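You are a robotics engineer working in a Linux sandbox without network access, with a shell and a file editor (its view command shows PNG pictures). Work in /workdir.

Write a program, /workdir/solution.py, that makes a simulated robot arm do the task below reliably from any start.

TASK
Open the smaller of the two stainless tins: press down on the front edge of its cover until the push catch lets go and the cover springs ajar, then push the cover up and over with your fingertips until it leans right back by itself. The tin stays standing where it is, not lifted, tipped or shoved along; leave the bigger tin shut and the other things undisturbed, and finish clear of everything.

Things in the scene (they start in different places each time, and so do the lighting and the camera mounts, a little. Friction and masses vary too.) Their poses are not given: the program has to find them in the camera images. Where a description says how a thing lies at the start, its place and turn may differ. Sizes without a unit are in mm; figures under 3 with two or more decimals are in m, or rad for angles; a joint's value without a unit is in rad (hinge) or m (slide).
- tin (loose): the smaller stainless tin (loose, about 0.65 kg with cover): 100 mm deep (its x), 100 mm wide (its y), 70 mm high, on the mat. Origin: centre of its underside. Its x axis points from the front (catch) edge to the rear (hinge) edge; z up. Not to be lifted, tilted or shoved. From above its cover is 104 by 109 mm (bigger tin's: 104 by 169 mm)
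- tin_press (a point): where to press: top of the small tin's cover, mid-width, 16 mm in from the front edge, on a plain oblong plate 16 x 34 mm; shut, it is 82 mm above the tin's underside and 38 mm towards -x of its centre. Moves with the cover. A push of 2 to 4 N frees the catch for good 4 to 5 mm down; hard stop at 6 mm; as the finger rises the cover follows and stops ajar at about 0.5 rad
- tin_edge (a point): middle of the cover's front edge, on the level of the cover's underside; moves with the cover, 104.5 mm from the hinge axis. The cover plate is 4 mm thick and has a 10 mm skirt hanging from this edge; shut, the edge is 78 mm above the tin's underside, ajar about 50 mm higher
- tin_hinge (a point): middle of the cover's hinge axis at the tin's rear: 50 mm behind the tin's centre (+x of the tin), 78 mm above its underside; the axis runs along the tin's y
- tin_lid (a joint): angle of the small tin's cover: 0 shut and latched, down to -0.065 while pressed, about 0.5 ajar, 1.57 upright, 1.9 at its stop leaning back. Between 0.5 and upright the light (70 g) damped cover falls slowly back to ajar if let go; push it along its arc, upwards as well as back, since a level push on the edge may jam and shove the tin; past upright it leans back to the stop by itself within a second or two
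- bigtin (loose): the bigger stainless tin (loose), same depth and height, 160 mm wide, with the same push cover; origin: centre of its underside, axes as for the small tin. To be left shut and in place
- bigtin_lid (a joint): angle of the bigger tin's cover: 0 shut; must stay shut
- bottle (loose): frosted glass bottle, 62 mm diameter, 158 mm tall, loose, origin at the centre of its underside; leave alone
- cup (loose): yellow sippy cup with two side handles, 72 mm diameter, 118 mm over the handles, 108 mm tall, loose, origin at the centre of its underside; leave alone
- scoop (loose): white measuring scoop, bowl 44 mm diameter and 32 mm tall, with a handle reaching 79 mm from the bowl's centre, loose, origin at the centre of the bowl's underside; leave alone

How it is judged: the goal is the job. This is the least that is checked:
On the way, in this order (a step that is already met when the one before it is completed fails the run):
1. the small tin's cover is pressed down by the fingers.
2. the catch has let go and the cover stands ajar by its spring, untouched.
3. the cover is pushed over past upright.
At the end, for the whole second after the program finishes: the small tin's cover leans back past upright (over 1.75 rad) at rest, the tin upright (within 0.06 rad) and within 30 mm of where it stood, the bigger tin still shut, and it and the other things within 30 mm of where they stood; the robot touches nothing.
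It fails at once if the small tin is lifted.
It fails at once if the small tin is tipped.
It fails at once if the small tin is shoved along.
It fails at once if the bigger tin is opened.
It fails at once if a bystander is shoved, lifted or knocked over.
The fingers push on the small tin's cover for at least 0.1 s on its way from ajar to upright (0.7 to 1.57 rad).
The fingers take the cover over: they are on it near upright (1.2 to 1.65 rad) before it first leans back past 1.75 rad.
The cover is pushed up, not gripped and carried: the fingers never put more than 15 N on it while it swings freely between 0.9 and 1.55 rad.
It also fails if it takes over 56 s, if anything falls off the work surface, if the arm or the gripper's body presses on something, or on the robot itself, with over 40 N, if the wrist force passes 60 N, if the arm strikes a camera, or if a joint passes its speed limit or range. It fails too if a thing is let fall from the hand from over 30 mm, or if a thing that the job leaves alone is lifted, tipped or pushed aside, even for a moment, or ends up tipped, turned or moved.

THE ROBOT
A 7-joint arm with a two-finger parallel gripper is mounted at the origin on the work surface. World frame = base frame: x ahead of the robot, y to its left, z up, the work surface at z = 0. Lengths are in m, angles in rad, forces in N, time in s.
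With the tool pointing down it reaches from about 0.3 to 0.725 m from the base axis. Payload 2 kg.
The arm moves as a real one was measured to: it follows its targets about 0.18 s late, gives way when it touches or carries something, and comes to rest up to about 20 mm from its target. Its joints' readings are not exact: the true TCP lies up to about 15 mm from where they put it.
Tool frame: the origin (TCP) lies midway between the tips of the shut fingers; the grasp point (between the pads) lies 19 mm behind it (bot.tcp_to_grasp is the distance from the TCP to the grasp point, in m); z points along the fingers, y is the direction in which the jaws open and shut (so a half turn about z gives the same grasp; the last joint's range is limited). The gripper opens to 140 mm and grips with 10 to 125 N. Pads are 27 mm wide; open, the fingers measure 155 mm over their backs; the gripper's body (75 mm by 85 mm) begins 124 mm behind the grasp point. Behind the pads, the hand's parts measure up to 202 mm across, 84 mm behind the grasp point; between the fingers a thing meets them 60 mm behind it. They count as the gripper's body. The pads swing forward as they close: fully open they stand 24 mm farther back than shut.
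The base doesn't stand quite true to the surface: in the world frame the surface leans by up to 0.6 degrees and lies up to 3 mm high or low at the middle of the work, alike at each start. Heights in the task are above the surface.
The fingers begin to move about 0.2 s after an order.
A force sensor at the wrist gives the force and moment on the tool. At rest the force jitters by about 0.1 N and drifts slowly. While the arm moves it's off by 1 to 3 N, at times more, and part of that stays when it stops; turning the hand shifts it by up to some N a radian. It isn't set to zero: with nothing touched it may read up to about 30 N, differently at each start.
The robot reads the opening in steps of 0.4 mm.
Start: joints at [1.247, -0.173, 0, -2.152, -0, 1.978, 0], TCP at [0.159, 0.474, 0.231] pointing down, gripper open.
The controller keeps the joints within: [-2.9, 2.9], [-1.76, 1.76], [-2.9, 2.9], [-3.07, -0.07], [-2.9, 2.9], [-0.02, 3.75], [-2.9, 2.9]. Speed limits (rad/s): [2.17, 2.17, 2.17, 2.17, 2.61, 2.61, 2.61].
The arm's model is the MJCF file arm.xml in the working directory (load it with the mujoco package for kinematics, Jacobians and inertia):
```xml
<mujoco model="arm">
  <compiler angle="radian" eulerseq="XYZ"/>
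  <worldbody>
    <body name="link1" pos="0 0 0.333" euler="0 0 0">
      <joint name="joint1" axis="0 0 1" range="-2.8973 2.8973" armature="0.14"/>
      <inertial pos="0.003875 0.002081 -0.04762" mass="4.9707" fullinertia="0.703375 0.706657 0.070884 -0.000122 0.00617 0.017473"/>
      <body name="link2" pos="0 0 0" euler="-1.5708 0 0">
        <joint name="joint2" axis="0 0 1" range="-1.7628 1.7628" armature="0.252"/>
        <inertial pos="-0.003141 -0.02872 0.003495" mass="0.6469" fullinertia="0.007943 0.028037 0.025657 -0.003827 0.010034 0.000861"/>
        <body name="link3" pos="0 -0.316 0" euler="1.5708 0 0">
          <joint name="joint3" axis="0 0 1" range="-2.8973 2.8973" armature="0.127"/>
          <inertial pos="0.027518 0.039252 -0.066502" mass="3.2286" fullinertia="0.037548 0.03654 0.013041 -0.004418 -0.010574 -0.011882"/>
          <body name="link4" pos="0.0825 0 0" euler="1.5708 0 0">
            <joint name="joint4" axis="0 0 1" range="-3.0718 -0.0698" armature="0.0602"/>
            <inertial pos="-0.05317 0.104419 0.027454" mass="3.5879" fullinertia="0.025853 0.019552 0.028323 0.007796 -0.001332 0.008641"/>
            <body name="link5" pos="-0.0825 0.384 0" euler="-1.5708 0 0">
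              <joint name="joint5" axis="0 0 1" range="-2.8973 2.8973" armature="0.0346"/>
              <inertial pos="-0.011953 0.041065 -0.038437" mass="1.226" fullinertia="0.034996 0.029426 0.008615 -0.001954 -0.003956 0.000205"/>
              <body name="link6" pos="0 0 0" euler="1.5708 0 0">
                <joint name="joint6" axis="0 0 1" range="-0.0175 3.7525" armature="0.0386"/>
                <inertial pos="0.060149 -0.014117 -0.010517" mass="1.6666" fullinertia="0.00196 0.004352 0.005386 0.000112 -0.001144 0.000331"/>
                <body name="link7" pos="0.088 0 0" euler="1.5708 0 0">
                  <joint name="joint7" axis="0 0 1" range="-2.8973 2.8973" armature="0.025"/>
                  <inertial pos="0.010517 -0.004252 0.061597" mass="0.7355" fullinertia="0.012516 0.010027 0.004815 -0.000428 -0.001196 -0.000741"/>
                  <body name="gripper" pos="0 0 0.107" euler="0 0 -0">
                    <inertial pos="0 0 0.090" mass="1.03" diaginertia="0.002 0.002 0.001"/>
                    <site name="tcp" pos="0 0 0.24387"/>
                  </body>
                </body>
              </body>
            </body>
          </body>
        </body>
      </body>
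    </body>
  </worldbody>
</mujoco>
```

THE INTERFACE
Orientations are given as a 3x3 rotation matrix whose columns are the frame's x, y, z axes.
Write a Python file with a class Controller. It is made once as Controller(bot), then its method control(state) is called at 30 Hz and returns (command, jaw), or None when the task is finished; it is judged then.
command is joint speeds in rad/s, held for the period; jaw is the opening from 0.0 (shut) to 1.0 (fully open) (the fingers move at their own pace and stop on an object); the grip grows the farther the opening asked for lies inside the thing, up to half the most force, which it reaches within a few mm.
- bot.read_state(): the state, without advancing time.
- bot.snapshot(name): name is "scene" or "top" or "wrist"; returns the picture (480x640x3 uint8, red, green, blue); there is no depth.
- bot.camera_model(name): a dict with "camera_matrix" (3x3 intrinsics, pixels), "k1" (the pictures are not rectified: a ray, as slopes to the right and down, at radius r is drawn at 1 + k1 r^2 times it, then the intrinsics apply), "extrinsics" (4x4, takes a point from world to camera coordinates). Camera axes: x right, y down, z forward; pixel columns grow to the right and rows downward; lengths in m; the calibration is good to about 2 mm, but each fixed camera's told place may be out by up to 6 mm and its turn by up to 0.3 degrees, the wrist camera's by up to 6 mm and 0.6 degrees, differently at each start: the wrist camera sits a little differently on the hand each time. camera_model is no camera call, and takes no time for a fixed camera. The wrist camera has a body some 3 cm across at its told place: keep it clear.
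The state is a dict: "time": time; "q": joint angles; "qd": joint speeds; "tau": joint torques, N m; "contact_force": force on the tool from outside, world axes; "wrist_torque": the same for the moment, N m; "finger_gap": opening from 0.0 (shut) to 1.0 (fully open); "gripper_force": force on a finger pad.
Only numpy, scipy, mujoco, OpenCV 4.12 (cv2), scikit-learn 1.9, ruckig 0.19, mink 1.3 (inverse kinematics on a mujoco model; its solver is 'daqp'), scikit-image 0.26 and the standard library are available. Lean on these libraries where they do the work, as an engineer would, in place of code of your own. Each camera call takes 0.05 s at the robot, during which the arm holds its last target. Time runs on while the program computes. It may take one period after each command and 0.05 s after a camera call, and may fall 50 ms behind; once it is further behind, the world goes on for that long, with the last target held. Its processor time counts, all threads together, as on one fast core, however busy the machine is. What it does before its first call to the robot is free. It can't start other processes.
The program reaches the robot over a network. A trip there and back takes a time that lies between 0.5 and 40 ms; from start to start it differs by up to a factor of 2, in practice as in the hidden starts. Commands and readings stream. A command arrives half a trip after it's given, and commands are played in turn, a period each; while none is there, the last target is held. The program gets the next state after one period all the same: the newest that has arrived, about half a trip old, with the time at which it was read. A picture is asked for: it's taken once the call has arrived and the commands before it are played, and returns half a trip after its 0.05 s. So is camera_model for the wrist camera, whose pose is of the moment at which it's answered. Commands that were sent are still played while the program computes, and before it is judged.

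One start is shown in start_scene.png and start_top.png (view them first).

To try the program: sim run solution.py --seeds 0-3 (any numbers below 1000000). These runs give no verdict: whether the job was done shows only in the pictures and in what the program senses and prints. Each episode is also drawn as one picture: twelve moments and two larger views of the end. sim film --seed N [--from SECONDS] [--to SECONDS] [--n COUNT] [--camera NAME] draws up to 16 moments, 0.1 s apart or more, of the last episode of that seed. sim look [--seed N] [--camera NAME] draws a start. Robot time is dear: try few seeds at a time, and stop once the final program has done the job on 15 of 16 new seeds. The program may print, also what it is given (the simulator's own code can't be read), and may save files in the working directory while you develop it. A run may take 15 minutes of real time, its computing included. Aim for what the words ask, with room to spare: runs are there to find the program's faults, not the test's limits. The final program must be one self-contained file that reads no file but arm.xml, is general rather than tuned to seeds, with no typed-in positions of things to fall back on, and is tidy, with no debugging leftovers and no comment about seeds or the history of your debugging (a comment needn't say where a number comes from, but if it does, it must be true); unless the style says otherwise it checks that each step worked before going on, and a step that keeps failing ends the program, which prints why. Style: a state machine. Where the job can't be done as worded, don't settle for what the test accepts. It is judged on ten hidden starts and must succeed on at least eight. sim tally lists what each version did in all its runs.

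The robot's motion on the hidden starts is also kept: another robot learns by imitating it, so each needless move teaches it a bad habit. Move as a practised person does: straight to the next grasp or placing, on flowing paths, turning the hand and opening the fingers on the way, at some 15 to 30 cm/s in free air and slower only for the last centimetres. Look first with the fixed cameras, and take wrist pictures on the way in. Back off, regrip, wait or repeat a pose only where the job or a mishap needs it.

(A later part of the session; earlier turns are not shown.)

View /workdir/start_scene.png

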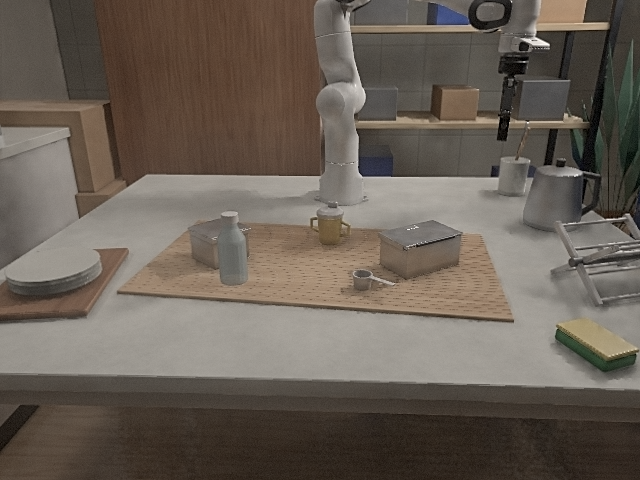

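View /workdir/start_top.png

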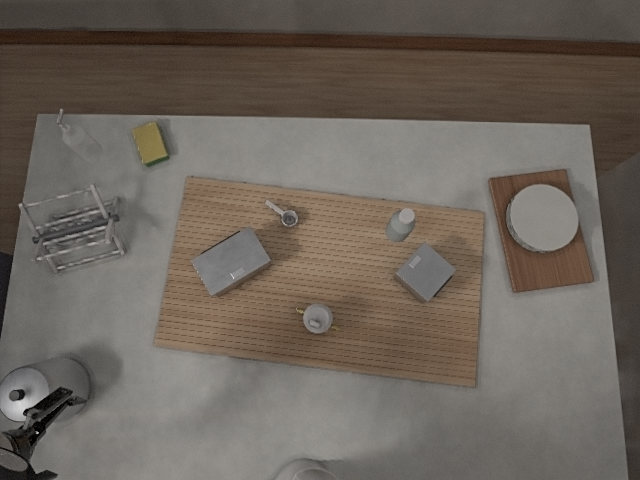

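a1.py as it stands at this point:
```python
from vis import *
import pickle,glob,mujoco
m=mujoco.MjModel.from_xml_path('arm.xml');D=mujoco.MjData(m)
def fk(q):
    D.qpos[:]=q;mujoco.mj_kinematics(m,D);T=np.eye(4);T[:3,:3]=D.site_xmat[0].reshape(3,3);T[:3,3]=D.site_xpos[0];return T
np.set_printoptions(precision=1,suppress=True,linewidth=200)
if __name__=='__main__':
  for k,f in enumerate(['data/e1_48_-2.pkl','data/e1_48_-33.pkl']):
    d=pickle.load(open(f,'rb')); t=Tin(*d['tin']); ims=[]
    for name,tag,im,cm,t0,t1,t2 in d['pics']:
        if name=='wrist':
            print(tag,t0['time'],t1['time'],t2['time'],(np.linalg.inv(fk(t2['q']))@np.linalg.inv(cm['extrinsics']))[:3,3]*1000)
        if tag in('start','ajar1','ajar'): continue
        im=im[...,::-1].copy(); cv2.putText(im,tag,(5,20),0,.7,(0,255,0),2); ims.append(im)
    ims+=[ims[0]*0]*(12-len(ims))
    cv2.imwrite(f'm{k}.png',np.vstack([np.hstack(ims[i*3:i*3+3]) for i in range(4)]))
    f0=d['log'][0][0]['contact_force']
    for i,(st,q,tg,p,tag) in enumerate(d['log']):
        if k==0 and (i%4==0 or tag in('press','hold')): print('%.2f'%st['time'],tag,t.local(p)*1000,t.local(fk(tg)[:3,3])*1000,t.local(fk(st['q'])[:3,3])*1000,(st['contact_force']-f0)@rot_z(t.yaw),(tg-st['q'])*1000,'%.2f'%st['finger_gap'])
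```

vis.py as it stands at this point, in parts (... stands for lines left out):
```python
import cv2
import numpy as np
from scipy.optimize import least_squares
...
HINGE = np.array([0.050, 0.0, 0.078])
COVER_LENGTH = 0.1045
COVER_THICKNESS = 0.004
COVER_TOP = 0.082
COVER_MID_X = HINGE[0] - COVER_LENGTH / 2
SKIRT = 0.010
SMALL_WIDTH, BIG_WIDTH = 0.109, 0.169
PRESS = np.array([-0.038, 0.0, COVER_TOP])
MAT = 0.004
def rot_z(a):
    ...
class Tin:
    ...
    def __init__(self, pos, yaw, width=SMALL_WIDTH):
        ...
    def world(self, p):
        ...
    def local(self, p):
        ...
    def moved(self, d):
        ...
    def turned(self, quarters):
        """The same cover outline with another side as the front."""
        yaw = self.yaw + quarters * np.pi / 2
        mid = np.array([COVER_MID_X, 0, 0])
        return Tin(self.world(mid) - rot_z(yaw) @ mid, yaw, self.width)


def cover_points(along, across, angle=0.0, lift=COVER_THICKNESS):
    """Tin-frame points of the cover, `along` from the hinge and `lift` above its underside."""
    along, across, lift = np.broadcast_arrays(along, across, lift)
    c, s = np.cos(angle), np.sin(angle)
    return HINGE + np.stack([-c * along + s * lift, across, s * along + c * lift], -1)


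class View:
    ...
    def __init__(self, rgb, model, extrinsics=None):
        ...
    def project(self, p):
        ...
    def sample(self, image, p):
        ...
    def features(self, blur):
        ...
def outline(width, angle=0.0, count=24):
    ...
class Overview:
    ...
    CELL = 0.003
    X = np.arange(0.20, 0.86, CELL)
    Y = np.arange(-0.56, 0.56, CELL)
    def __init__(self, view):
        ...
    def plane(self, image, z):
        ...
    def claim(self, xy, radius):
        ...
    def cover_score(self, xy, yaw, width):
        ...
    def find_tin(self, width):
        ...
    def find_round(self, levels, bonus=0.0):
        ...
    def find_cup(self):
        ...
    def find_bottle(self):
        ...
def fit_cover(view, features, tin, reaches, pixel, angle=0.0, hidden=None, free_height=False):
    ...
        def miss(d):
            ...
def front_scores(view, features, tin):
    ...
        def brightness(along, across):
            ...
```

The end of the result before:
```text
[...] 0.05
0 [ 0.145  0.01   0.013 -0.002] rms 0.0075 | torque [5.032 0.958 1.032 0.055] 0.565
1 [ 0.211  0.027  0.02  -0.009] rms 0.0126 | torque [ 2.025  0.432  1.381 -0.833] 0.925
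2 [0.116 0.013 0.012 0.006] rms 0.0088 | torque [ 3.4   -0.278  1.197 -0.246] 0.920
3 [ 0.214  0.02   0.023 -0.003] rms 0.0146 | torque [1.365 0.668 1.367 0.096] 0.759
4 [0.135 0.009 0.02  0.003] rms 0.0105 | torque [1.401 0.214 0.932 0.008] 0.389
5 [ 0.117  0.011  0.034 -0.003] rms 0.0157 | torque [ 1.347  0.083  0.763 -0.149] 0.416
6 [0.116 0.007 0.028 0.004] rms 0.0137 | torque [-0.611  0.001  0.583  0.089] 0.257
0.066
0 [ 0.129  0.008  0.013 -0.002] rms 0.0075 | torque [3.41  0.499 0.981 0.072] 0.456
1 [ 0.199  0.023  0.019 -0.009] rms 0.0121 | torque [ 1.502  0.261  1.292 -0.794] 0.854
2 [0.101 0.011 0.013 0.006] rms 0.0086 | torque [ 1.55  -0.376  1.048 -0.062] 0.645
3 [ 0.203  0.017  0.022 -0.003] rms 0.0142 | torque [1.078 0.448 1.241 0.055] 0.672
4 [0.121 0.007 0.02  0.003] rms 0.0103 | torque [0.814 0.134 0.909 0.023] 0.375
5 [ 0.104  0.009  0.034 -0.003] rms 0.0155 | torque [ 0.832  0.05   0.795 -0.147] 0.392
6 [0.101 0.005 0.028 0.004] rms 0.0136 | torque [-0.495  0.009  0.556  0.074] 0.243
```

```bash
cd /workdir; cat > plant.py <<'E'
import mujoco,numpy as np,pickle
class Plant:
    h=1/240
    def __init__(s,q,x):
        s.m=mujoco.MjModel.from_xml_path('arm.xml');s.d=mujoco.MjData(s.m);s.q=q.copy();s.v=np.zeros(7);s.z=np.zeros(7);s.x=x;s.f=q.copy();s.n=0
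        s.b=s.m.body('gripper').id;s.M=np.zeros((7,7));s.J=np.zeros((6,7));s.bias=np.zeros(7)
    def step(s,tg):
        x=s.x
        if s.n%8==0:
            s.d.qpos[:]=s.q;mujoco.mj_forward(s.m,s.d);mujoco.mj_fullM(s.m,s.d,s.M);mujoco.mj_jac(s.m,s.d,s.J[:3],s.J[3:],s.d.xpos[s.b],s.b);J=s.J
            s.K=x[1]*np.diag([40,30,50,25,35,25,10])+x[2]*J.T@np.diag([400]*3+[15]*3)@J
            s.D=x[3]*np.diag([4,6,5,5,3,2,1])+x[4]*J.T@np.diag([37]*3+[2]*3)@J
            s.Mi=np.linalg.inv(s.M+s.h*s.D)
        s.n+=1
        s.f+=(tg-s.f)*(1-np.exp(-s.h/x[0]))
        s.z+=(np.sign(s.v)-s.z)*(1-np.exp(-abs(s.v)*s.h/x[5]))
        s.v=s.Mi@(s.M@s.v+s.h*(s.K@(s.f-s.q)-x[6:13]*s.z+s.bias));s.q=s.q+s.v*s.h
if __name__=='__main__':
    from scipy.optimize import least_squares
    from a1 import fk
    logs=[pickle.load(open(f,'rb'))['log'] for f in ['data/e1_48_-2.pkl','data/e1_48_-33.pkl']]
    def res(x):
        R=[]
        for L in logs:
            T=np.array([l[0]['time'] for l in L]);T[0]=T[1]-1/30;Q=np.array([l[0]['q'] for l in L]);G=np.array([l[2] for l in L])
            p=Plant(Q[0],x);p.bias=np.array([0,x[13],0,x[14],0,0,0]);ts=np.arange(T[0],T[-1],p.h);g=np.array([np.interp(ts-0.033,T,G[:,j]) for j in range(7)]).T;o=[]
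            for a in g: p.step(a);o.append(p.q)
            o=np.array(o);e=np.array([np.interp(T,ts,o[:,j]) for j in range(7)]).T-Q
            ok=np.array([l[4] not in('press','hold','back') for l in L]);R.append(e[ok].ravel())
        return np.concatenate(R)
    r=least_squares(res,[0.03,1,1,1,1,0.003,1,1.2,1,1.2,.9,.7,.5,0,0],bounds=([.002]+[0]*4+[1e-4]+[0]*7+[-3,-3],5),max_nfev=25,diff_step=1e-3)
    np.set_printoptions(precision=3,suppress=True);print(r.x,r.fun.reshape(-1,7).std(0));np.save('data/x.npy',r.x)
E
OMP_NUM_THREADS=1 python plant.py
python - <<'E'
import pickle,cv2,numpy as np
from a1 import *
o=[]
for f in ['data/e1_48_-2.pkl','data/e1_48_-33.pkl']:
    d=pickle.load(open(f,'rb'))
    for name,tag,im,cm,t0,t1,t2 in d['pics']:
        if name=='wrist' and tag in('high','ajar2'):
            v=View(im,cm);T=fk(t2['q']);z=cv2.resize(im[260:380,280:400,::-1],None,fx=5,fy=5,interpolation=cv2.INTER_CUBIC)
            print(cm['camera_matrix'].ravel(),cm['k1'])
            for p in [(-.0135,-.0075,0),(-.0135,.0075,0),(-.0135,0,0),(-.0135,0,-.065)]:
                u=(v.project(T[:3,:3]@p+T[:3,3])-[280,260]+.5)*5;cv2.circle(z,tuple(u.astype(int)),3,(0,0,255),-1)
            o.append(z)
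cv2.imwrite('m0.png',np.vstack([np.hstack(o[:2]),np.hstack(o[2:])]))
E
```

View /workdir/m0.png

```text
[ 0.062  0.826  0.933  0.943  1.011  0.     0.72   0.921  0.476  0.786  0.589  0.612  0.354  0.996 -0.328] [0.002 0.002 0.003 0.002 0.002 0.003 0.002]
[507.8   0.  322.2   0.  507.8 249.8   0.    0.    1. ] -0.06506889959104195
[507.8   0.  322.2   0.  507.8 249.8   0.    0.    1. ] -0.06506889959104195
[507.8   0.  322.2   0.  507.8 249.8   0.    0.    1. ] -0.06506889959104195
[507.8   0.  322.2   0.  507.8 249.8   0.    0.    1. ] -0.06506889959104195
```

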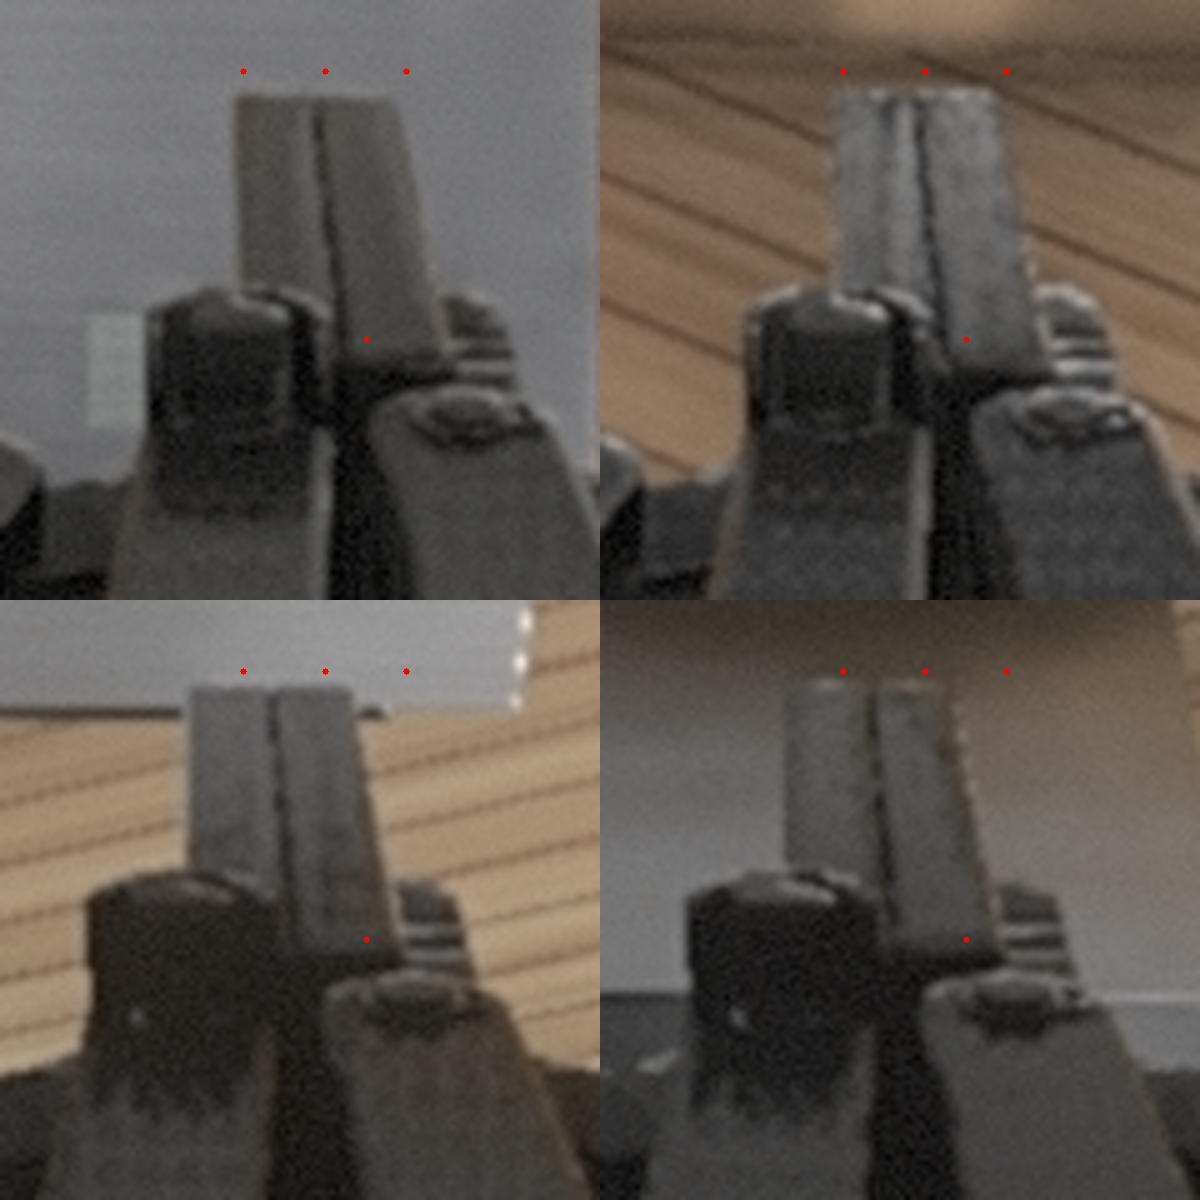

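```bash
cd /workdir; cat > solution.py <<'E'
"""Opens the smaller tin: presses its catch, lets the cover spring ajar and pushes it over.

The top camera finds the things and the wrist camera places the tin relative to the fingers.
The shut fingers lean towards the hinge, so that their flat side gets under the cover's edge.

States: survey -> approach -> press -> release -> push -> withdraw -> done.
"""
from collections import Counter, deque

import cv2
import mink
import mujoco
import numpy as np
import ruckig
from scipy.interpolate import BSpline, CubicSpline
from scipy.optimize import least_squares

cv2.setNumThreads(1)

DT = 1 / 30
PICTURE_TIME = 0.05
TIME_LIMIT = 50.0
MAX_TRIES = 3

# The tins, in their own frame (x from the catch to the hinge, z up).
HINGE = np.array([0.050, 0.0, 0.078])
COVER_LENGTH = 0.1045
COVER_THICKNESS = 0.004
COVER_TOP = 0.082
COVER_MID = np.array([HINGE[0] - COVER_LENGTH / 2, 0.0, 0.0])
SKIRT = 0.010
SMALL_WIDTH, BIG_WIDTH = 0.109, 0.169
PRESS = np.array([-0.038, 0.0, COVER_TOP])
PRESS_TRAVEL = 0.006
AJAR, PUSHED_OVER = 0.5, 1.72
MAT = 0.006  # first guess at the mat's thickness

# The shut hand, in the tool frame: half sizes of the pads, and half width (y) by depth (z).
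PAD_X, PAD_Y = 0.0135, 0.0075
HAND_DEPTH = np.array([0.0, 0.045, 0.047, 0.075, 0.077, 0.145, 0.20])
HAND_HALF_Y = np.array([0.008, 0.008, 0.015, 0.017, 0.033, 0.052, 0.065])
HAND_HALF_X = np.array([0.014, 0.014, 0.018, 0.018, 0.020, 0.038, 0.045])

MAX_TILT = 0.45
CRUISE_HEIGHT = 0.215
CRUISE_SPEED, NEAR_SPEED, PUSH_SPEED, ENTRY_SPEED, PRESS_SPEED = 0.30, 0.15, 0.11, 0.06, 0.03
PRESS_FORCE = 9.0  # well above the catch's 4 N, so it is only met at the hard stop
BLOCKED_FORCE = 12.0
UP = np.array([0.0, 0.0, 1.0])


class Failure(Exception):
    """The job can't go on."""


def rot_z(a):
    c, s = np.cos(a), np.sin(a)
    return np.array([[c, -s, 0], [s, c, 0], [0, 0, 1]])


def wrap(a):
    return (a + np.pi) % (2 * np.pi) - np.pi


def unit(v):
    return v / np.linalg.norm(v, axis=-1, keepdims=True)


def grid(*axes):
    return np.stack(np.meshgrid(*axes, indexing="ij"), -1).reshape(-1, len(axes))


class Tin:
    """Pose of a tin: the centre of its underside and its yaw."""

    def __init__(self, pos, yaw, width=SMALL_WIDTH):
        self.pos, self.yaw, self.width = np.array(pos, float), float(yaw), width

    def world(self, p):
        return np.asarray(p) @ rot_z(self.yaw).T + self.pos

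    def local(self, p):
        return (np.asarray(p) - self.pos) @ rot_z(self.yaw)

    def moved(self, shift, turn=0.0):
        return Tin(self.pos + shift, self.yaw + turn, self.width)

    def turned(self, quarters):
        """The same cover outline with another side as the front."""
        yaw = self.yaw + quarters * np.pi / 2
        return Tin(self.world(COVER_MID) - rot_z(yaw) @ COVER_MID, yaw, self.width)


def cover_points(along, across, angle=0.0, lift=COVER_THICKNESS):
    """Tin-frame points of the cover, `along` from the hinge and `lift` above its underside."""
    along, across, angle, lift = np.broadcast_arrays(along, across, angle, lift)
    c, s = np.cos(angle), np.sin(angle)
    return HINGE + np.stack([-c * along + s * lift, across, s * along + c * lift], -1)


def outline(width, count, angle=0.0, lift=COVER_THICKNESS):
    """Points (4 x count x 3) on a cover's front, rear and side edges."""
    t = np.linspace(-0.45, 0.45, count)
    along, one = (0.5 + t) * COVER_LENGTH, np.ones(count)
    return cover_points([one * COVER_LENGTH, 0 * one, along, along],
                        [t * width, t * width, one * width / 2, -one * width / 2], angle, lift)


OUTWARD = np.array([[-1, 0, 0], [1, 0, 0], [0, 1, 0], [0, -1, 0]], float)[:, None]


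# ---------------------------------------------------------------- seeing

class View:
    """A picture, as log brightness and warmth of colour (wood against steel), and its camera."""

    def __init__(self, rgb, model, world_to_camera, blur):
        self.K, self.k1 = np.asarray(model["camera_matrix"]), model["k1"]
        self.E = np.array(world_to_camera)
        self.log_rgb = cv2.log(cv2.GaussianBlur(rgb.astype(np.float32), (0, 0), blur) + 8)
        self.features = cv2.transform(self.log_rgb, np.float32([[0.3, 0.5, 0.2], [2, 0, -2]]))
        self.hidden = np.zeros(rgb.shape[:2], np.uint8)

    @property
    def position(self):
        return -self.E[:3, :3].T @ self.E[:3, 3]

    def project(self, p):
        c = p @ self.E[:3, :3].T + self.E[:3, 3]
        s = c[..., :2] / np.maximum(c[..., 2:], 0.02)
        r2 = np.minimum(s[..., :1] ** 2 + s[..., 1:] ** 2, 1.5)
        return s * (1 + self.k1 * r2) * np.diag(self.K)[:2] + self.K[:2, 2]

    @staticmethod
    def read(image, uv):
        """Values of `image` at an array of pixel positions."""
        rows = uv.reshape(len(uv), -1, 2).astype(np.float32)
        values = cv2.remap(image, rows, None, cv2.INTER_LINEAR, borderMode=cv2.BORDER_REPLICATE)
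        return values.reshape(uv.shape[:-1] + image.shape[2:])

    def sample(self, image, p):
        return self.read(image, self.project(p))

    def normals(self, edges):
        """Directions in the picture across straight edges, given as rows of world points."""
        along = unit(self.project(edges[..., -1:, :]) - self.project(edges[..., :1, :]))
        return along[..., ::-1] * [1, -1]

    def steps(self, uv, normals, gap):
        """Contrast between the pixels `gap` to either side; zero where the hand hides them."""
        d = self.read(self.features, uv + gap * normals) - self.read(self.features, uv - gap * normals)
        return np.hypot(d[..., 0], d[..., 1]) * (self.read(self.hidden, uv) == 0)

    def fit_cover(self, tin, reach, free_height):
        """Lays the shut cover's outline on the edges within `reach` pixels.

        Returns the tin and the share of the visible outline that lies on an edge."""
        points = outline(tin.width, 20)
        edges = tin.world(points)
        start, normals = self.project(edges), self.normals(edges)
        offsets = np.arange(-reach, reach + 0.1, 0.5)
        uv = start[..., None, :] + normals[..., None, :] * offsets[:, None]
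        steps = self.steps(uv, normals[..., None, :], 1.0)
        visible = self.read(self.hidden, uv).max(-1) == 0
        # The cover's own edge has the cover's colour on its inner side.
        inward = np.sign(((self.project(tin.world(points - 0.002 * OUTWARD)) - start) * normals).sum(-1))
        inward = (normals * inward[..., None])[..., None, :]
        colour = self.read(self.features, start[..., None, :] + (reach + 2) * inward)
        unlike = np.linalg.norm(self.read(self.features, uv + 2 * inward) - colour, axis=-1)
        steps = np.array([cv2.blur(s, (1, 3)) for s in steps / (1 + (unlike / 0.15) ** 2)])
        found = start + normals * offsets[steps.argmax(-1)][..., None]
        weight = np.minimum(steps.max(-1) / 0.1, 1) * visible

        def moved(d):
            return tin.moved([d[0], d[1], d[2] * free_height], d[3])

        def miss(d):
            return ((self.project(moved(d).world(points)) - found) * normals).sum(-1)

        d = least_squares(lambda d: np.r_[(miss(d) * weight).ravel(), d * 30], np.zeros(4),
                          loss="soft_l1", f_scale=0.7, max_nfev=6).x
        return moved(d), ((abs(miss(d)) < 2) & (weight > 0.3)).sum() / max(visible.sum(), 40)

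    def front_evidence(self, tin):
        """For each quarter turn of the tin: is the press plate in front, the dark hinge behind?"""
        scores = []
        for quarters in range(4):
            def brightness(along, across):
                uv = self.project(tin.turned(quarters).world(cover_points(along[:, None], across)))
                return self.read(self.features, uv)[..., 0], self.read(self.hidden, uv) == 0

            rows = np.linspace(0.081, 0.096, 7)
            plate, seen = brightness(rows, np.linspace(-0.016, 0.016, 12))
            left, left_seen = brightness(rows, np.linspace(0.022, 0.034, 6))
            right, right_seen = brightness(rows, np.linspace(-0.034, -0.022, 6))
            contrast = np.minimum(abs(plate - np.median(left, 1, keepdims=True)),
                                  abs(plate - np.median(right, 1, keepdims=True)))
            seen &= (left_seen & right_seen).all(1, keepdims=True)
            plate = (np.minimum(contrast, 0.12) * seen).sum() / max(seen.sum(), 30)

            bar, seen = brightness(np.linspace(0.006, -0.012, 19), np.linspace(-0.032, 0.032, 12))
            seen = seen.all(0)
            hinge = 0.0
            if seen.sum() >= 4:
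                bar = np.median(bar[:, seen], 1)
                beside = np.minimum(np.maximum.accumulate(bar), np.maximum.accumulate(bar[::-1])[::-1])
                hinge = min((beside - bar).max(), 0.6)
            scores.append(15 * plate + hinge)
        return np.array(scores)


class TopView(View):
    """Finds the things on the mat; each find is taken out of the search for the next."""

    CELL = 0.003
    X = np.arange(0.20, 0.86, CELL)
    Y = np.arange(-0.56, 0.56, CELL)

    def __init__(self, rgb, model):
        super().__init__(rgb, model, model["extrinsics"], 0.7)
        warmth = self.plane(self.features, 0.0)[..., 1]
        grey, wood = np.percentile(warmth, [20, 80]).tolist()
        self.grey = np.clip((wood - self.features[..., 1]) / (wood - grey) * 2.5 - 0.6, 0, 1)
        self.layers = np.dstack([self.features, self.grey])
        mat = cv2.morphologyEx((warmth > (grey + wood) / 2).astype(np.uint8),
                               cv2.MORPH_OPEN, np.ones((5, 5), np.uint8))
        contours, _ = cv2.findContours(mat, cv2.RETR_EXTERNAL, cv2.CHAIN_APPROX_SIMPLE)
        self.free = np.zeros_like(mat)
        if contours:
            cv2.fillConvexPoly(self.free, cv2.convexHull(max(contours, key=cv2.contourArea)), 1)

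    def plane(self, image, z):
        """`image` as a map of the level plane at height z."""
        return self.sample(image, grid(self.X, self.Y, [z]).reshape(len(self.X), len(self.Y), 3))

    def claim(self, xy, radius):
        i, j = np.round((xy - [self.X[0], self.Y[0]]) / self.CELL).astype(int).tolist()
        cv2.circle(self.free, (j, i), int(radius / self.CELL), 0, -1)

    def cover_score(self, xy, yaw, width):
        """For covers centred at each xy: grey inside, and a step across each of the four edges."""
        points = outline(width, 6) - COVER_MID
        rings = np.array([points - 0.004 * OUTWARD, points + 0.004 * OUTWARD, points * [0.5, 0.5, 1]])
        centres = np.c_[xy, np.full(len(xy), MAT)][:, None, None, None]
        f = self.sample(self.layers, centres + rings @ rot_z(yaw).T)
        step = np.linalg.norm(f[:, 0, ..., :2] - f[:, 1, ..., :2], axis=-1)
        step = np.minimum(step / 0.5, 1).mean(-1)
        return (step.mean(1) + step.min(1)) / 2 * f[:, ::2, ..., 2].mean((1, 2, 3)) ** 2

    def find_tin(self, width):
        """The tin whose cover has that width, with any side as its front; None if there is none."""
        grey = cv2.blur(self.plane(self.grey, COVER_TOP + MAT), (3, 3))
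        core = cv2.erode(grey, cv2.getStructuringElement(cv2.MORPH_ELLIPSE, (27, 27)))
        i, j = np.nonzero(((core > 0.5) & (self.free > 0))[::2, ::2])
        if len(i) == 0:
            return None
        xy = np.c_[self.X[2 * i], self.Y[2 * j]]
        yaws = np.arange(0, np.pi / 2 if width == SMALL_WIDTH else np.pi, 0.08)
        scores = np.array([self.cover_score(xy, yaw, width) for yaw in yaws])
        k, n = np.unravel_index(scores.argmax(), scores.shape)
        if scores[k, n] < 0.25:
            return None
        self.claim(xy[n], 0.075)
        tin = Tin(np.r_[xy[n], MAT] - rot_z(yaws[k]) @ COVER_MID, yaws[k], width)
        for reach in (3, 1.5):
            tin, _ = self.fit_cover(tin, reach, free_height=False)
        return tin

    def find_column(self, levels, bonus=0.0):
        """Centre of the grey thing that best fits the given (height, radius) pairs."""
        r = np.hypot(*np.mgrid[-17:18, -17:18]) * self.CELL
        score = bonus
        for z, radius in levels:
            disc, ring = r < radius, (r > radius + 0.004) & (r < radius + 0.014)
            kernel = np.float32(disc / disc.sum() - 0.6 * ring / ring.sum())
            score = score + cv2.filter2D(self.plane(self.grey, z), -1, kernel) / len(levels)
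        i, j = np.unravel_index(np.argmax(score * self.free), score.shape)
        xy = np.array([self.X[i], self.Y[j]])
        self.claim(xy, 0.06)
        return xy

    def find_cup(self):
        yellow = self.plane(self.log_rgb, 0.06) @ np.float32([-1.5, 2.5, -1])
        yellow = np.float32(yellow > np.median(yellow[self.free > 0]) + 0.25)
        yellow *= cv2.erode(self.free, np.ones((5, 5), np.uint8))
        return self.find_column([(0.09, 0.034)], np.minimum(cv2.blur(yellow, (37, 37)) * 30, 0.4))

    def find_bottle(self):
        return self.find_column([(0.01, 0.029), (0.10, 0.029)])


class WristView(View):
    """A wrist picture, given the tool's pose and the camera's pose on the tool."""

    def __init__(self, rgb, model, tool, mount):
        super().__init__(rgb, model, np.linalg.inv(tool @ mount), 1.0)
        self.tool = tool

    def on_tool(self, p):
        return p @ self.tool[:3, :3].T + self.tool[:3, 3]

    def align_on_fingers(self):
        """Shifts the camera so that the shut pads lie where they are seen; returns its mount."""
        t, one = np.linspace(-1, 1, 12), np.ones(12)
        pads = self.on_tool(np.stack([-PAD_X * np.ones((3, 12)),
                                      PAD_Y * np.array([0.8 * t, one, -one]),
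                                      -0.018 * np.array([0 * t, 1.1 + t, 1.1 + t])], -1))
        reach = np.arange(-0.010, 0.0101, 0.0005)
        shifts = grid(reach, reach, [0.0])
        uv = self.project(pads + (shifts @ self.E[:3, :3])[:, None, None])
        contrast = np.minimum(self.steps(uv, self.normals(pads), 1.5), 0.35).mean(-1)
        best = shifts[np.sqrt(contrast).sum(-1).argmax()]
        self.E[:3, 3] += best
        return np.linalg.inv(self.E @ self.tool)

    def hide_hand(self):
        side = np.c_[np.full(len(HAND_DEPTH), -PAD_X), HAND_HALF_Y + 0.002, 0.005 - HAND_DEPTH][:-1]
        corners = self.project(self.on_tool(np.r_[side, side[::-1] * [1, -1, 1]]))
        cv2.fillPoly(self.hidden, [corners.round().astype(np.int32)], 255)
        cv2.rectangle(self.hidden, (0, 0), (self.hidden.shape[1] - 1, self.hidden.shape[0] - 1), 255, 6)

    def search_cover(self, tin):
        """The shut tin near the given one whose outline has the most contrast."""
        edges = tin.world(outline(tin.width, 8))
        ray = unit(edges.mean((0, 1)) - self.position)
        normals = self.normals(edges)
        for across, depth, gap in ((np.linspace(-0.028, 0.028, 15), [-0.012, 0, 0.012], 4.0),
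                                   (np.linspace(-0.004, 0.004, 7), np.linspace(-0.012, 0.012, 7), 2.0)):
            shifts = grid(across, across, depth) @ np.array([[1, 0, 0], [0, 1, 0], ray])
            uv = self.project(edges + shifts[:, None, None])
            contrast = np.minimum(self.steps(uv, normals, gap), 0.6).mean((1, 2))
            best = shifts[contrast.argmax()]
            tin, edges = tin.moved(best), edges + best
        return tin

    def cover_angle(self, tin):
        """The opening angle at which the cover's front and side edges have the most contrast."""
        angles = np.arange(0, 1.96, 0.025)
        edges = tin.world([[outline(tin.width, 16, a, lift)[[0, 2, 3]] for lift in (COVER_THICKNESS, -SKIRT)]
                           for a in angles])
        uv, normals = self.project(edges), self.normals(edges)
        seen = np.maximum((self.read(self.hidden, uv) == 0).sum(-1), 8)
        contrast = np.max([np.minimum(self.steps(uv + k * normals, normals, 1.5), 0.3).sum(-1) / seen
                           for k in (-3, -1.5, 0, 1.5, 3)], 0)
        score = contrast[:, :, 0].mean(1) + contrast[:, :, 1:].max(1).sum(1)
        return angles[score.argmax()]


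# ---------------------------------------------------------------- moving
# A pose is (x, y, z, heading, lean): the TCP, the heading of the tool's x axis, and how far
# the fingers swing from straight down towards that heading.

def tool_rotation(heading, lean):
    c, s = np.cos(lean), np.sin(lean)
    return rot_z(heading) @ np.array([[c, 0, s], [0, -1, 0], [s, 0, -c]])


def curve(via):
    """A smooth, dense path through the given poses."""
    via = np.array(via)
    u = np.r_[0, np.cumsum(np.sqrt(np.linalg.norm(np.diff(via[:, :3], axis=0), axis=1)) + 1e-6)]
    return CubicSpline(u, via, bc_type="natural")(np.linspace(0, u[-1], 25 * len(via)))


def rounded(corners):
    """A dense path from the first pose to the last that rounds off the corners between them."""
    n = len(corners)
    return BSpline(np.r_[0, 0, np.linspace(0, 1, n - 1), 1, 1], np.array(corners), 2)(np.linspace(0, 1, 40 * n))


def timed(path, start_speed, top_speed, end_speed):
    """The poses along a dense path, one per period, with smooth changes of speed."""
    s = np.r_[0, np.cumsum(np.linalg.norm(np.diff(path, axis=0) * [1, 1, 1, 0.15, 0.15], axis=1))]
    request, profile = ruckig.InputParameter(1), ruckig.Trajectory(1)
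    request.current_position, request.current_velocity = [0.0], [start_speed]
    request.target_position, request.target_velocity = [s[-1]], [end_speed]
    request.max_velocity, request.max_acceleration, request.max_jerk = [top_speed], [0.7], [6.0]
    ruckig.Ruckig(1).calculate(request, profile)
    times = np.linspace(0, profile.duration, max(round(profile.duration / DT), 1) + 1)[1:]
    travelled, speeds, _ = np.array([profile.at_time(t) for t in times])[..., 0].T
    return np.array([np.interp(travelled, s, column) for column in path.T]).T, speeds


class Arm:
    """Kinematics, and a servo that makes the soft, lagging arm keep to a path."""

    # The arm's give, damping and friction, fitted to its logged motion.
    JOINT_STIFFNESS = np.diag([33.0, 25, 41, 21, 29, 21, 8.3])
    JOINT_DAMPING = np.diag([3.8, 5.7, 4.7, 4.7, 2.8, 1.9, 0.9])
    FLANGE_STIFFNESS = np.diag([370.0] * 3 + [14] * 3)
    FLANGE_DAMPING = np.diag([37.0] * 3 + [2] * 3)
    FRICTION = np.array([0.72, 0.92, 0.48, 0.79, 0.59, 0.61, 0.35])
    DELAY = 0.11

    SMOOTHING = 16.0  # rad/s
    GAIN, INTEGRAL_GAIN = 0.6, 2.0
    MAX_SPEED = np.array([1.7] * 4 + [2.1] * 3)

    def __init__(self):
        self.model = mujoco.MjModel.from_xml_path("arm.xml")
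        self.data = mujoco.MjData(self.model)
        self.flange = self.model.body("gripper").id
        self.configuration = mink.Configuration(self.model)
        self.reach = mink.FrameTask("tcp", "site", position_cost=1.0, orientation_cost=0.3)
        self.posture = mink.PostureTask(self.model, cost=0.01)
        self.limits = [mink.ConfigurationLimit(self.model, min_distance_from_limits=0.1)]

    def tool(self, q):
        self.configuration.update(q)
        return self.configuration.get_transform_frame_to_world("tcp", "site").as_matrix()

    def solve(self, q, pose, rounds):
        """Joints for a pose, found from q, with the elbow drawn to the upright."""
        rotation = mink.SO3.from_matrix(tool_rotation(*pose[3:]))
        self.reach.set_target(mink.SE3.from_rotation_and_translation(rotation, pose[:3]))
        self.configuration.update(q)
        for _ in range(rounds):
            self.posture.set_target(self.configuration.q * [1, 1, 0.9, 1, 0.97, 1, 1])
            step = mink.solve_ik(self.configuration, [self.reach, self.posture], 1.0, "daqp",
                                 damping=1e-4, limits=self.limits)
            self.configuration.integrate_inplace(step, 1.0)
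        return self.configuration.q.copy()

    def start(self, q):
        self.goal, self.smooth, self.target = q.copy(), q.copy(), q.copy()
        self.velocity, self.slip, self.integral = np.zeros((3, 7))
        self.history = deque([q.copy()] * 8, maxlen=8)

    def command(self, pose, q, touching):
        """Joint speeds for the next period, towards `pose`."""
        self.goal = self.solve(self.goal, pose, 2)
        before = self.velocity.copy()
        for _ in range(8):
            w = self.SMOOTHING
            self.velocity += (w * w * (self.goal - self.smooth) - 2 * w * self.velocity) * DT / 8
            self.smooth = self.smooth + self.velocity * DT / 8
        self.history.append(self.smooth)
        self.slip += 0.4 * (np.tanh(self.velocity / 0.02) - self.slip)

        self.data.qpos[:] = self.smooth
        mujoco.mj_forward(self.model, self.data)
        jacobian, inertial = np.zeros((6, 7)), np.zeros(7)
        mujoco.mj_jacBody(self.model, self.data, jacobian[:3], jacobian[3:], self.flange)
        mujoco.mj_mulM(self.model, self.data, inertial, (self.velocity - before) / DT)
        stiffness = self.JOINT_STIFFNESS + jacobian.T @ self.FLANGE_STIFFNESS @ jacobian
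        damping = self.JOINT_DAMPING + jacobian.T @ self.FLANGE_DAMPING @ jacobian
        lead = np.linalg.solve(stiffness, inertial + damping @ self.velocity + self.FRICTION * self.slip)

        late, part = divmod(self.DELAY / DT, 1)
        due = (1 - part) * self.history[-1 - int(late)] + part * self.history[-2 - int(late)]
        error = due - q
        if not touching:
            self.integral = np.clip(self.integral + self.INTEGRAL_GAIN * error * DT, -0.06, 0.06)
        speeds = (self.smooth + lead + self.GAIN * error + self.integral - self.target) / DT
        speeds /= max(1.0, np.max(abs(speeds) / self.MAX_SPEED))
        self.target += speeds * DT
        return speeds


class Stance:
    """How the hand is held for a tin, and the places it passes through.

    The fingers are tilted so that their tips point towards the hinge. The hand can do so either
    way round: with its camera on the hinge's side, or (`reverse`) on the front's."""

    def __init__(self, tin, tilt, reverse, heading):
        self.tin, self.tilt, self.reverse = tin, tilt, reverse
        self.heading = heading + wrap(tin.yaw + (0 if reverse else np.pi) - heading)
        self.lean = tilt if reverse else -tilt
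        self.face = np.array([np.cos(tilt), 0, np.sin(tilt)])
        self.shaft = np.array([-np.sin(tilt), 0, np.cos(tilt)])
        # The tips press with their lower edge, or with all of their end when they stand upright.
        self.heel = PAD_X * min(tilt / 0.1, 1) * self.face

    def for_tin(self, tin):
        return Stance(tin, self.tilt, self.reverse, self.heading)

    def pose(self, tcp):
        return np.r_[self.tin.world(tcp), self.heading, self.lean]

    def toe(self, x, z):
        """The pose that puts the tips' edge nearest the hinge at x, z of the tin."""
        return self.pose([x, 0, z] - PAD_X * self.face)

    def over_plate(self, height):
        return self.pose(PRESS + self.heel + height * UP)

    def lookout(self):
        """Clear of the cover's swing; from the front, the camera must see under the fingers."""
        return self.toe(-0.064, 0.142 if self.reverse else 0.116)

    def entry(self):
        """Down in front of the ajar cover and in below its skirt."""
        floor = 0.086 + 2 * PAD_X * self.face[2]
        return [self.toe(-0.0625, floor + 0.010), self.toe(-0.054 + 0.012 * self.tilt, floor)]

    def swing(self):
        """Along the skirt's arc. The fingers slide up it at first, so that friction lifts it."""
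        poses = []
        for angle in np.linspace(AJAR + 0.03, PUSHED_OVER, 8):
            overlap = np.interp(angle, [AJAR, 1.1], [0.031 - 0.018 * self.tilt, 0.019])
            x, _, z = cover_points(COVER_LENGTH, 0, angle, -SKIRT) - overlap * self.shaft
            poses.append(self.toe(x, z))
        return poses

    def parking(self):
        return self.toe(0.030, 0.205)

    def clearance(self, columns):
        """Least distance from the hand to upright columns, given as (xy, radius, height)."""
        depth = np.linspace(0, HAND_DEPTH[-1], 21)
        half = np.c_[np.interp(depth, HAND_DEPTH, HAND_HALF_X), np.interp(depth, HAND_DEPTH, HAND_HALF_Y), -depth]
        hand = (half[:, None] * grid([-1, 1], [-1, -0.5, 0, 0.5, 1], [1])).reshape(-1, 3)
        hand = hand @ tool_rotation(self.heading, self.lean).T
        p = np.concatenate([hand + pose[:3] for pose in [self.lookout(), *self.entry()]])
        return min(np.hypot(np.maximum(np.linalg.norm(p[:, :2] - xy, axis=1) - radius, 0),
                            np.maximum(p[:, 2] - height, 0)).min() for xy, radius, height in columns)


# ---------------------------------------------------------------- the job

class Controller:
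    """Each state is a generator of commands that returns the next state."""

    def __init__(self, bot):
        self.bot = bot
        self.arm = Arm()
        self.tries = Counter()
        self.job = self.run()

    def control(self, state):
        self.sensed = state
        return next(self.job, None)

    def run(self):
        q = np.array(self.sensed["q"])
        tool = self.arm.tool(q)
        self.arm.start(q)
        self.pose = np.r_[tool[:3, 3], np.arctan2(tool[1, 0], tool[0, 0]), 0.0]
        self.speed = 0.0
        self.wrist_model = self.bot.camera_model("wrist")
        self.mount = np.linalg.inv(self.wrist_model["extrinsics"] @ tool)
        state = self.survey
        try:
            while state:
                name = state.__name__
                self.tries[name] += 1
                if self.tries[name] > MAX_TRIES:
                    raise Failure(f"'{name}' was tried {MAX_TRIES} times without success")
                if self.sensed["time"] > TIME_LIMIT:
                    raise Failure("out of time")
                print(f"{self.sensed['time']:5.2f} s  {name}")
                state = yield from state()
            print("Done: the cover leans back and the hand is clear.")
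        except Failure as failure:
            print(f"Gave up: {failure}.")
            yield from self.rise()

    # States

    def survey(self):
        view = TopView(self.bot.snapshot("top"), self.bot.camera_model("top"))
        big, small = view.find_tin(BIG_WIDTH), view.find_tin(SMALL_WIDTH)
        if big is None or small is None:
            print("The top camera doesn't show both tins.")
            yield from self.hold(0.2)
            return self.survey
        cup, bottle = view.find_cup(), view.find_bottle()
        self.columns = [(cup, 0.060, 0.085), (cup, 0.038, 0.115), (bottle, 0.031, 0.130), (bottle, 0.020, 0.165)]
        self.choose_stance(small.turned(view.front_evidence(small).argmax()))
        return self.approach

    def approach(self):
        """Crosses above everything, curves down to the plate and looks at the tin on the way."""
        end = self.stance.over_plate(0.03)
        yield from self.follow(self.crossing(end), CRUISE_SPEED, until=lambda: self.pose[2] < end[2] + 0.05)
        yield from self.follow(np.array([self.pose, end]), NEAR_SPEED,
                               until=lambda: self.tcp()[2] < end[2] + 0.06)
        view = self.look(align=True)
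        tin = view.search_cover(self.stance.tin)
        yield from self.follow(np.array([self.pose, end]), NEAR_SPEED, periods=1)
        for reach in (5, 3):
            tin, share = view.fit_cover(tin, reach, free_height=True)
        if share < 0.5:
            print(f"The wrist camera shows only {share:.0%} of the cover's outline.")
            yield from self.rise()
            return self.approach
        evidence = view.front_evidence(tin)
        if evidence.max() > evidence[0] + 0.5:
            print("The wrist camera shows the tin's front on another side.")
            yield from self.rise()
            self.choose_stance(tin.turned(evidence.argmax()))
            return self.approach
        self.stance = self.stance.for_tin(tin)
        self.sight_line = unit(tin.world(COVER_MID + COVER_TOP * UP) - view.position)
        return self.press

    def press(self):
        """Presses the plate to its hard stop, which also tells the tin's exact height."""
        stance = self.stance
        near = stance.over_plate(0.008)
        above = stance.over_plate(max(0.5 * (self.pose[2] - near[2]), 0.015) + 0.008)
        yield from self.follow(rounded([self.pose, above, near]), NEAR_SPEED, PRESS_SPEED)
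        rest = np.median(self.recent_forces, 0)[2]
        limit = PRESS_FORCE + 3 * (self.tries["press"] - 1)
        felt = yield from self.follow(np.array([near, stance.over_plate(-0.045)]), PRESS_SPEED, touching=True,
                                      until=lambda: self.sensed["contact_force"][2] - rest > limit)
        error = self.tcp()[2] - stance.over_plate(-PRESS_TRAVEL)[2]
        if not felt or abs(error) > 0.015:
            print("The hard stop was not felt where the cover is.")
            yield from self.rise()
            return self.approach
        # What the wrist camera judges worst is the distance along its line of sight.
        self.stance = stance.for_tin(stance.tin.moved(self.sight_line * error / self.sight_line[2]))
        self.speed = 0.0
        return self.release

    def release(self):
        """Lifts off the plate and past the front edge, and watches the cover come ajar."""
        lookout = self.stance.lookout()
        yield from self.follow(np.array([self.pose, self.stance.over_plate(-PRESS_TRAVEL)]),
                               NEAR_SPEED, ENTRY_SPEED, touching=True)
        lifted = np.r_[self.pose[:2], lookout[2:]]
        yield from self.follow(rounded([self.pose, lifted, lookout]), NEAR_SPEED)
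        angle = yield from self.watch(lambda a: abs(a - AJAR) < 0.12, 1.5)
        if angle > 0.3:
            return self.push
        print(f"The cover is not ajar ({angle:.2f} rad).")
        return self.press

    def push(self):
        """Dips below the cover's edge and takes it up its arc to past upright."""
        swing = self.stance.swing()
        path = curve([self.pose, *self.stance.entry(), *swing])
        under = np.linalg.norm(path - swing[0], axis=1).argmin()
        rest = np.median(self.recent_forces, 0)

        def blocked():
            return np.linalg.norm(self.sensed["contact_force"] - rest) > BLOCKED_FORCE

        stopped = yield from self.follow(path[:under + 1], 1.3 * ENTRY_SPEED, ENTRY_SPEED, until=blocked)
        if not stopped:
            stopped = yield from self.follow(path[under:], PUSH_SPEED, until=blocked)
        if stopped:
            print("The fingers are blocked.")
            self.speed = 0.0
            return self.return_to_edge
        yield from self.hold(0.1)
        return self.withdraw

    def withdraw(self):
        """Draws back from the cover and sees it come to rest."""
        yield from self.follow(np.array([self.pose, self.stance.parking()]), NEAR_SPEED)
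        angle = yield from self.watch(lambda a: a > 1.8, 2.0)
        if angle > 1.7:
            yield from self.hold(0.4)
            return None
        print(f"The cover has not gone over ({angle:.2f} rad).")
        return self.return_to_edge

    def return_to_edge(self):
        """Backs out to the front of the tin and waits for the cover to settle."""
        lookout = self.stance.lookout()
        outside = np.r_[lookout[:2], max(self.pose[2], lookout[2]), lookout[3:]]
        yield from self.follow(rounded([self.pose, outside, lookout]), PUSH_SPEED)
        angle = yield from self.watch(lambda a: abs(a - AJAR) < 0.12, 4.0)
        if angle > 1.7:
            return self.withdraw
        return self.push if angle > 0.3 else self.press

    # Planning

    def choose_stance(self, tin):
        """Takes the hand's way round that turns the wrist least, and the most tilt there is room for."""
        bearing = np.arctan2(tin.pos[1], tin.pos[0])
        reverse = abs(wrap(tin.yaw - bearing)) < 1.35
        q = np.array([bearing, 0.4, 0.0, -1.8, 0.0, 2.2, 0.0])
        chosen, rounds = None, 10
        for tilt in np.linspace(0, MAX_TILT, 10):
            stance = Stance(tin, tilt, reverse, bearing)
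            pose = stance.lookout()
            q, rounds = self.arm.solve(q, pose, rounds), 3
            reached = np.linalg.norm(self.arm.tool(q)[:3, 3] - pose[:3]) < 0.002
            if not reached or q[3] > (-0.9 if chosen else -0.6) or q[5] > 3.2:
                break
            if chosen and stance.clearance(self.columns) < min(0.025, chosen.clearance(self.columns)):
                break
            chosen = stance
        if chosen is None:
            raise Failure("the small tin is out of reach")
        self.stance = chosen

    def crossing(self, end):
        """A path at cruising height that turns the hand on the way and bends down to `end`."""
        corner = np.r_[end[:2], CRUISE_HEIGHT, end[3:]]
        share = min(0.16 / (np.linalg.norm(corner[:2] - self.pose[:2]) + 1e-6), 0.5)
        path = rounded([self.pose, corner + share * (self.pose - corner), corner, (corner + end) / 2, end])
        s = np.r_[0, np.cumsum(np.linalg.norm(np.diff(path[:, :3], axis=0), axis=1))]
        t = np.minimum(s / (s[-1] - 0.05), 1)[:, None]
        path[:, 3:] = self.pose[3:] + (end[3:] - self.pose[3:]) * t * t * (3 - 2 * t)
        return path

    # Acting and sensing

    def step(self, touching=False):
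        self.recent_forces.append(self.sensed["contact_force"])
        return self.arm.command(self.pose, self.sensed["q"], touching), 0.0

    def follow(self, path, top_speed, end_speed=0.0, until=None, touching=False, periods=None):
        """Moves along a path; returns True if `until` ended the move."""
        poses, speeds = timed(path, self.speed, top_speed, end_speed)
        for pose, speed in zip(poses[:periods], speeds):
            if until and until():
                return True
            self.pose, self.speed = pose, speed
            yield self.step(touching)
        return False

    def hold(self, seconds):
        for _ in range(round(seconds / DT)):
            yield self.step()

    def rise(self):
        if self.pose[2] < CRUISE_HEIGHT:
            self.speed = 0.0
            yield from self.follow(np.array([self.pose, np.r_[self.pose[:2], CRUISE_HEIGHT, self.pose[3:]]]), NEAR_SPEED)

    def tcp(self):
        return self.arm.tool(self.sensed["q"])[:3, 3]

    def look(self, align=False):
        rgb = self.bot.snapshot("wrist")
        after = self.bot.read_state()
        tool = self.arm.tool(after["q"] - PICTURE_TIME * after["qd"])
        view = WristView(rgb, self.wrist_model, tool, self.mount)
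        if align:
            self.mount = view.align_on_fingers()
        view.hide_hand()
        return view

    def watch(self, expected, seconds):
        """Looks at the cover until its angle is as expected or the time is up; returns the angle."""
        deadline = self.sensed["time"] + seconds
        while True:
            yield from self.hold(0.15)
            angle = self.look().cover_angle(self.stance.tin)
            if expected(angle) or self.sensed["time"] > deadline:
                return angle
E
sed -i 's/^        self.tries = Counter()/&\n        self.recent_forces = deque(maxlen=8)/' solution.py
cat > t2.py <<'E'
from solution import *
import pickle,time
np.set_printoptions(precision=1,suppress=True,linewidth=200)
arm=Arm()
for f in ['data/e1_48_-2.pkl','data/e1_48_-33.pkl']:
    d=pickle.load(open(f,'rb')); t0=Tin(*d['tin']); 
    for name,tag,im,cm,s0,s1,s2 in d['pics']:
        if name!='wrist': continue
        if tag=='start': mount0=np.linalg.inv(cm['extrinsics']@arm.tool(s2['q'])); continue
        if tag in('high','moving','low','pressed'):
          for lag in ((0,.025,.05,.075) if tag=='moving' else (.05,)):
            c=time.process_time()
            v=WristView(im,cm,arm.tool(s1['q']-lag*s1['qd']),mount0); m=v.align_on_fingers(); v.hide_hand(); c1=time.process_time()
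            t=v.search_cover(t0); c2=time.process_time(); ts=t
            for r in (5,3): t,sh=v.fit_cover(t,r,True)
            ev=v.front_evidence(t);c3=time.process_time()
            print(tag,lag,(m-mount0)[:3,3]*1e3,t0.local(ts.pos)*1e3,t0.local(t.pos)*1e3,'%.3f %.2f'%(t.yaw-t0.yaw,sh),ev,np.array([c1-c,c2-c1,c3-c2])*1e3,v.cover_angle(t))
            if tag=='low': tin,mount=t,m
        else:
            c=time.process_time();v=WristView(im,cm,arm.tool(s1['q']-.05*s1['qd']),mount);v.hide_hand();print(tag,s1['time'],v.cover_angle(tin),time.process_time()-c)
E
OMP_NUM_THREADS=1 python t2.py
```

```text
high 0.05 [-2.4 -1.   0.6] [-1.9  6.9 11.9] [-3.7  7.2  7.6] -0.031 1.00 [0.6 0.  0.1 0.2] [16.9  2.4  6.7] 0.0
moving 0 [-2.4 -1.   0.6] [-4.1  7.   4. ] [-4.   7.3 -1.8] -0.031 1.00 [0.6 0.  0.2 0.2] [6.9 2.3 5.7] 0.0
moving 0.025 [-2.4 -1.   0.6] [-4.6  7.2  7.9] [-3.9  7.1  3.3] -0.032 1.00 [0.6 0.  0.2 0.2] [9.3 2.3 5.7] 0.0
moving 0.05 [-2.4 -1.   0.6] [-4.   6.6 11.9] [-3.6  6.8  7.9] -0.035 1.00 [0.6 0.  0.2 0.2] [6.5 2.4 5.5] 0.0
moving 0.075 [-2.4 -1.   0.6] [-1.5  6.4 15.9] [-3.4  6.5 12.8] -0.033 1.00 [0.6 0.1 0.2 0.2] [6.6 2.5 5.8] 0.0
low 0.05 [-2.4 -1.   0.6] [-2.1  5.3 11.8] [-3.6  5.4  7.4] -0.034 1.00 [0.6 0.2 0.5 0.5] [6.2 2.3 4.9] 0.0
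pressed 0.05 [-2.4 -0.5  0.6] [-1.4  5.   7.9] [-2.6  5.2  5.9] -0.029 1.00 [0.6 0.  0.2 0.5] [6.2 2.4 6.1] 0.0
ajar0 8.8917 0.30000000000000004 0.009185102999999972
ajar1 9.2083 0.525 0.009270993999999977
ajar2 9.5333 0.525 0.009203793999999932
over 12.725 1.925 0.009157342999999929
end0 13.55 1.925 0.009081054000000033
end1 13.9417 1.925 0.009344113000000043
high 0.05 [-1.5 -5.   0.3] [ -1.3 -10.2  20.4] [  1.6 -11.   16.2] -0.026 1.00 [1.3 0.2 0.4 0.3] [7.1 2.5 6.6] 0.025
moving 0 [-1.5 -5.   0.3] [  0.3 -11.5   6.5] [  0.8 -11.4   4.1] -0.026 1.00 [1.2 0.2 0.3 0.2] [6.8 2.5 6.4] 0.025
moving 0.025 [-1.5 -5.   0.3] [ -1.6 -11.1  13.2] [  0.9 -11.2   9. ] -0.027 1.00 [1.1 0.2 0.3 0.2] [7.2 2.7 6.3] 0.025
moving 0.05 [-1.5 -5.   0.3] [  0.2 -10.5  16.5] [  0.9 -10.9  14.1] -0.027 1.00 [1.2 0.2 0.3 0.2] [7.1 2.6 6.5] 0.025
moving 0.075 [-1.5 -5.   0.3] [  0.7 -10.   19.9] [  1.  -10.7  18.7] -0.027 1.00 [1.1 0.2 0.3 0.2] [7.  2.5 6.8] 0.025
low 0.05 [-1.9 -5.   0.5] [-10.3 -10.3  17.7] [ -9.  -10.2  15. ] -0.022 1.00 [0.8 0.  0.  0.1] [7.  2.6 6.3] 0.0
pressed 0.05 [-3.4 -5.   0.8] [ -2.9 -10.8  10.9] [ -1.5 -11.2   8.8] -0.029 0.98 [1.4 0.  0.  0.1] [7.1 2.7 6.7] 0.0
ajar0 8.725 0.0 0.010001403999999936
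ajar1 9.0417 0.05 0.009963433999999993
ajar2 9.3667 0.025 0.010018513999999978
over 12.5583 1.9000000000000001 0.01024861399999999
end0 13.3833 1.925 0.010127984000000034
end1 13.7667 1.9500000000000002 0.01008078400000001
```

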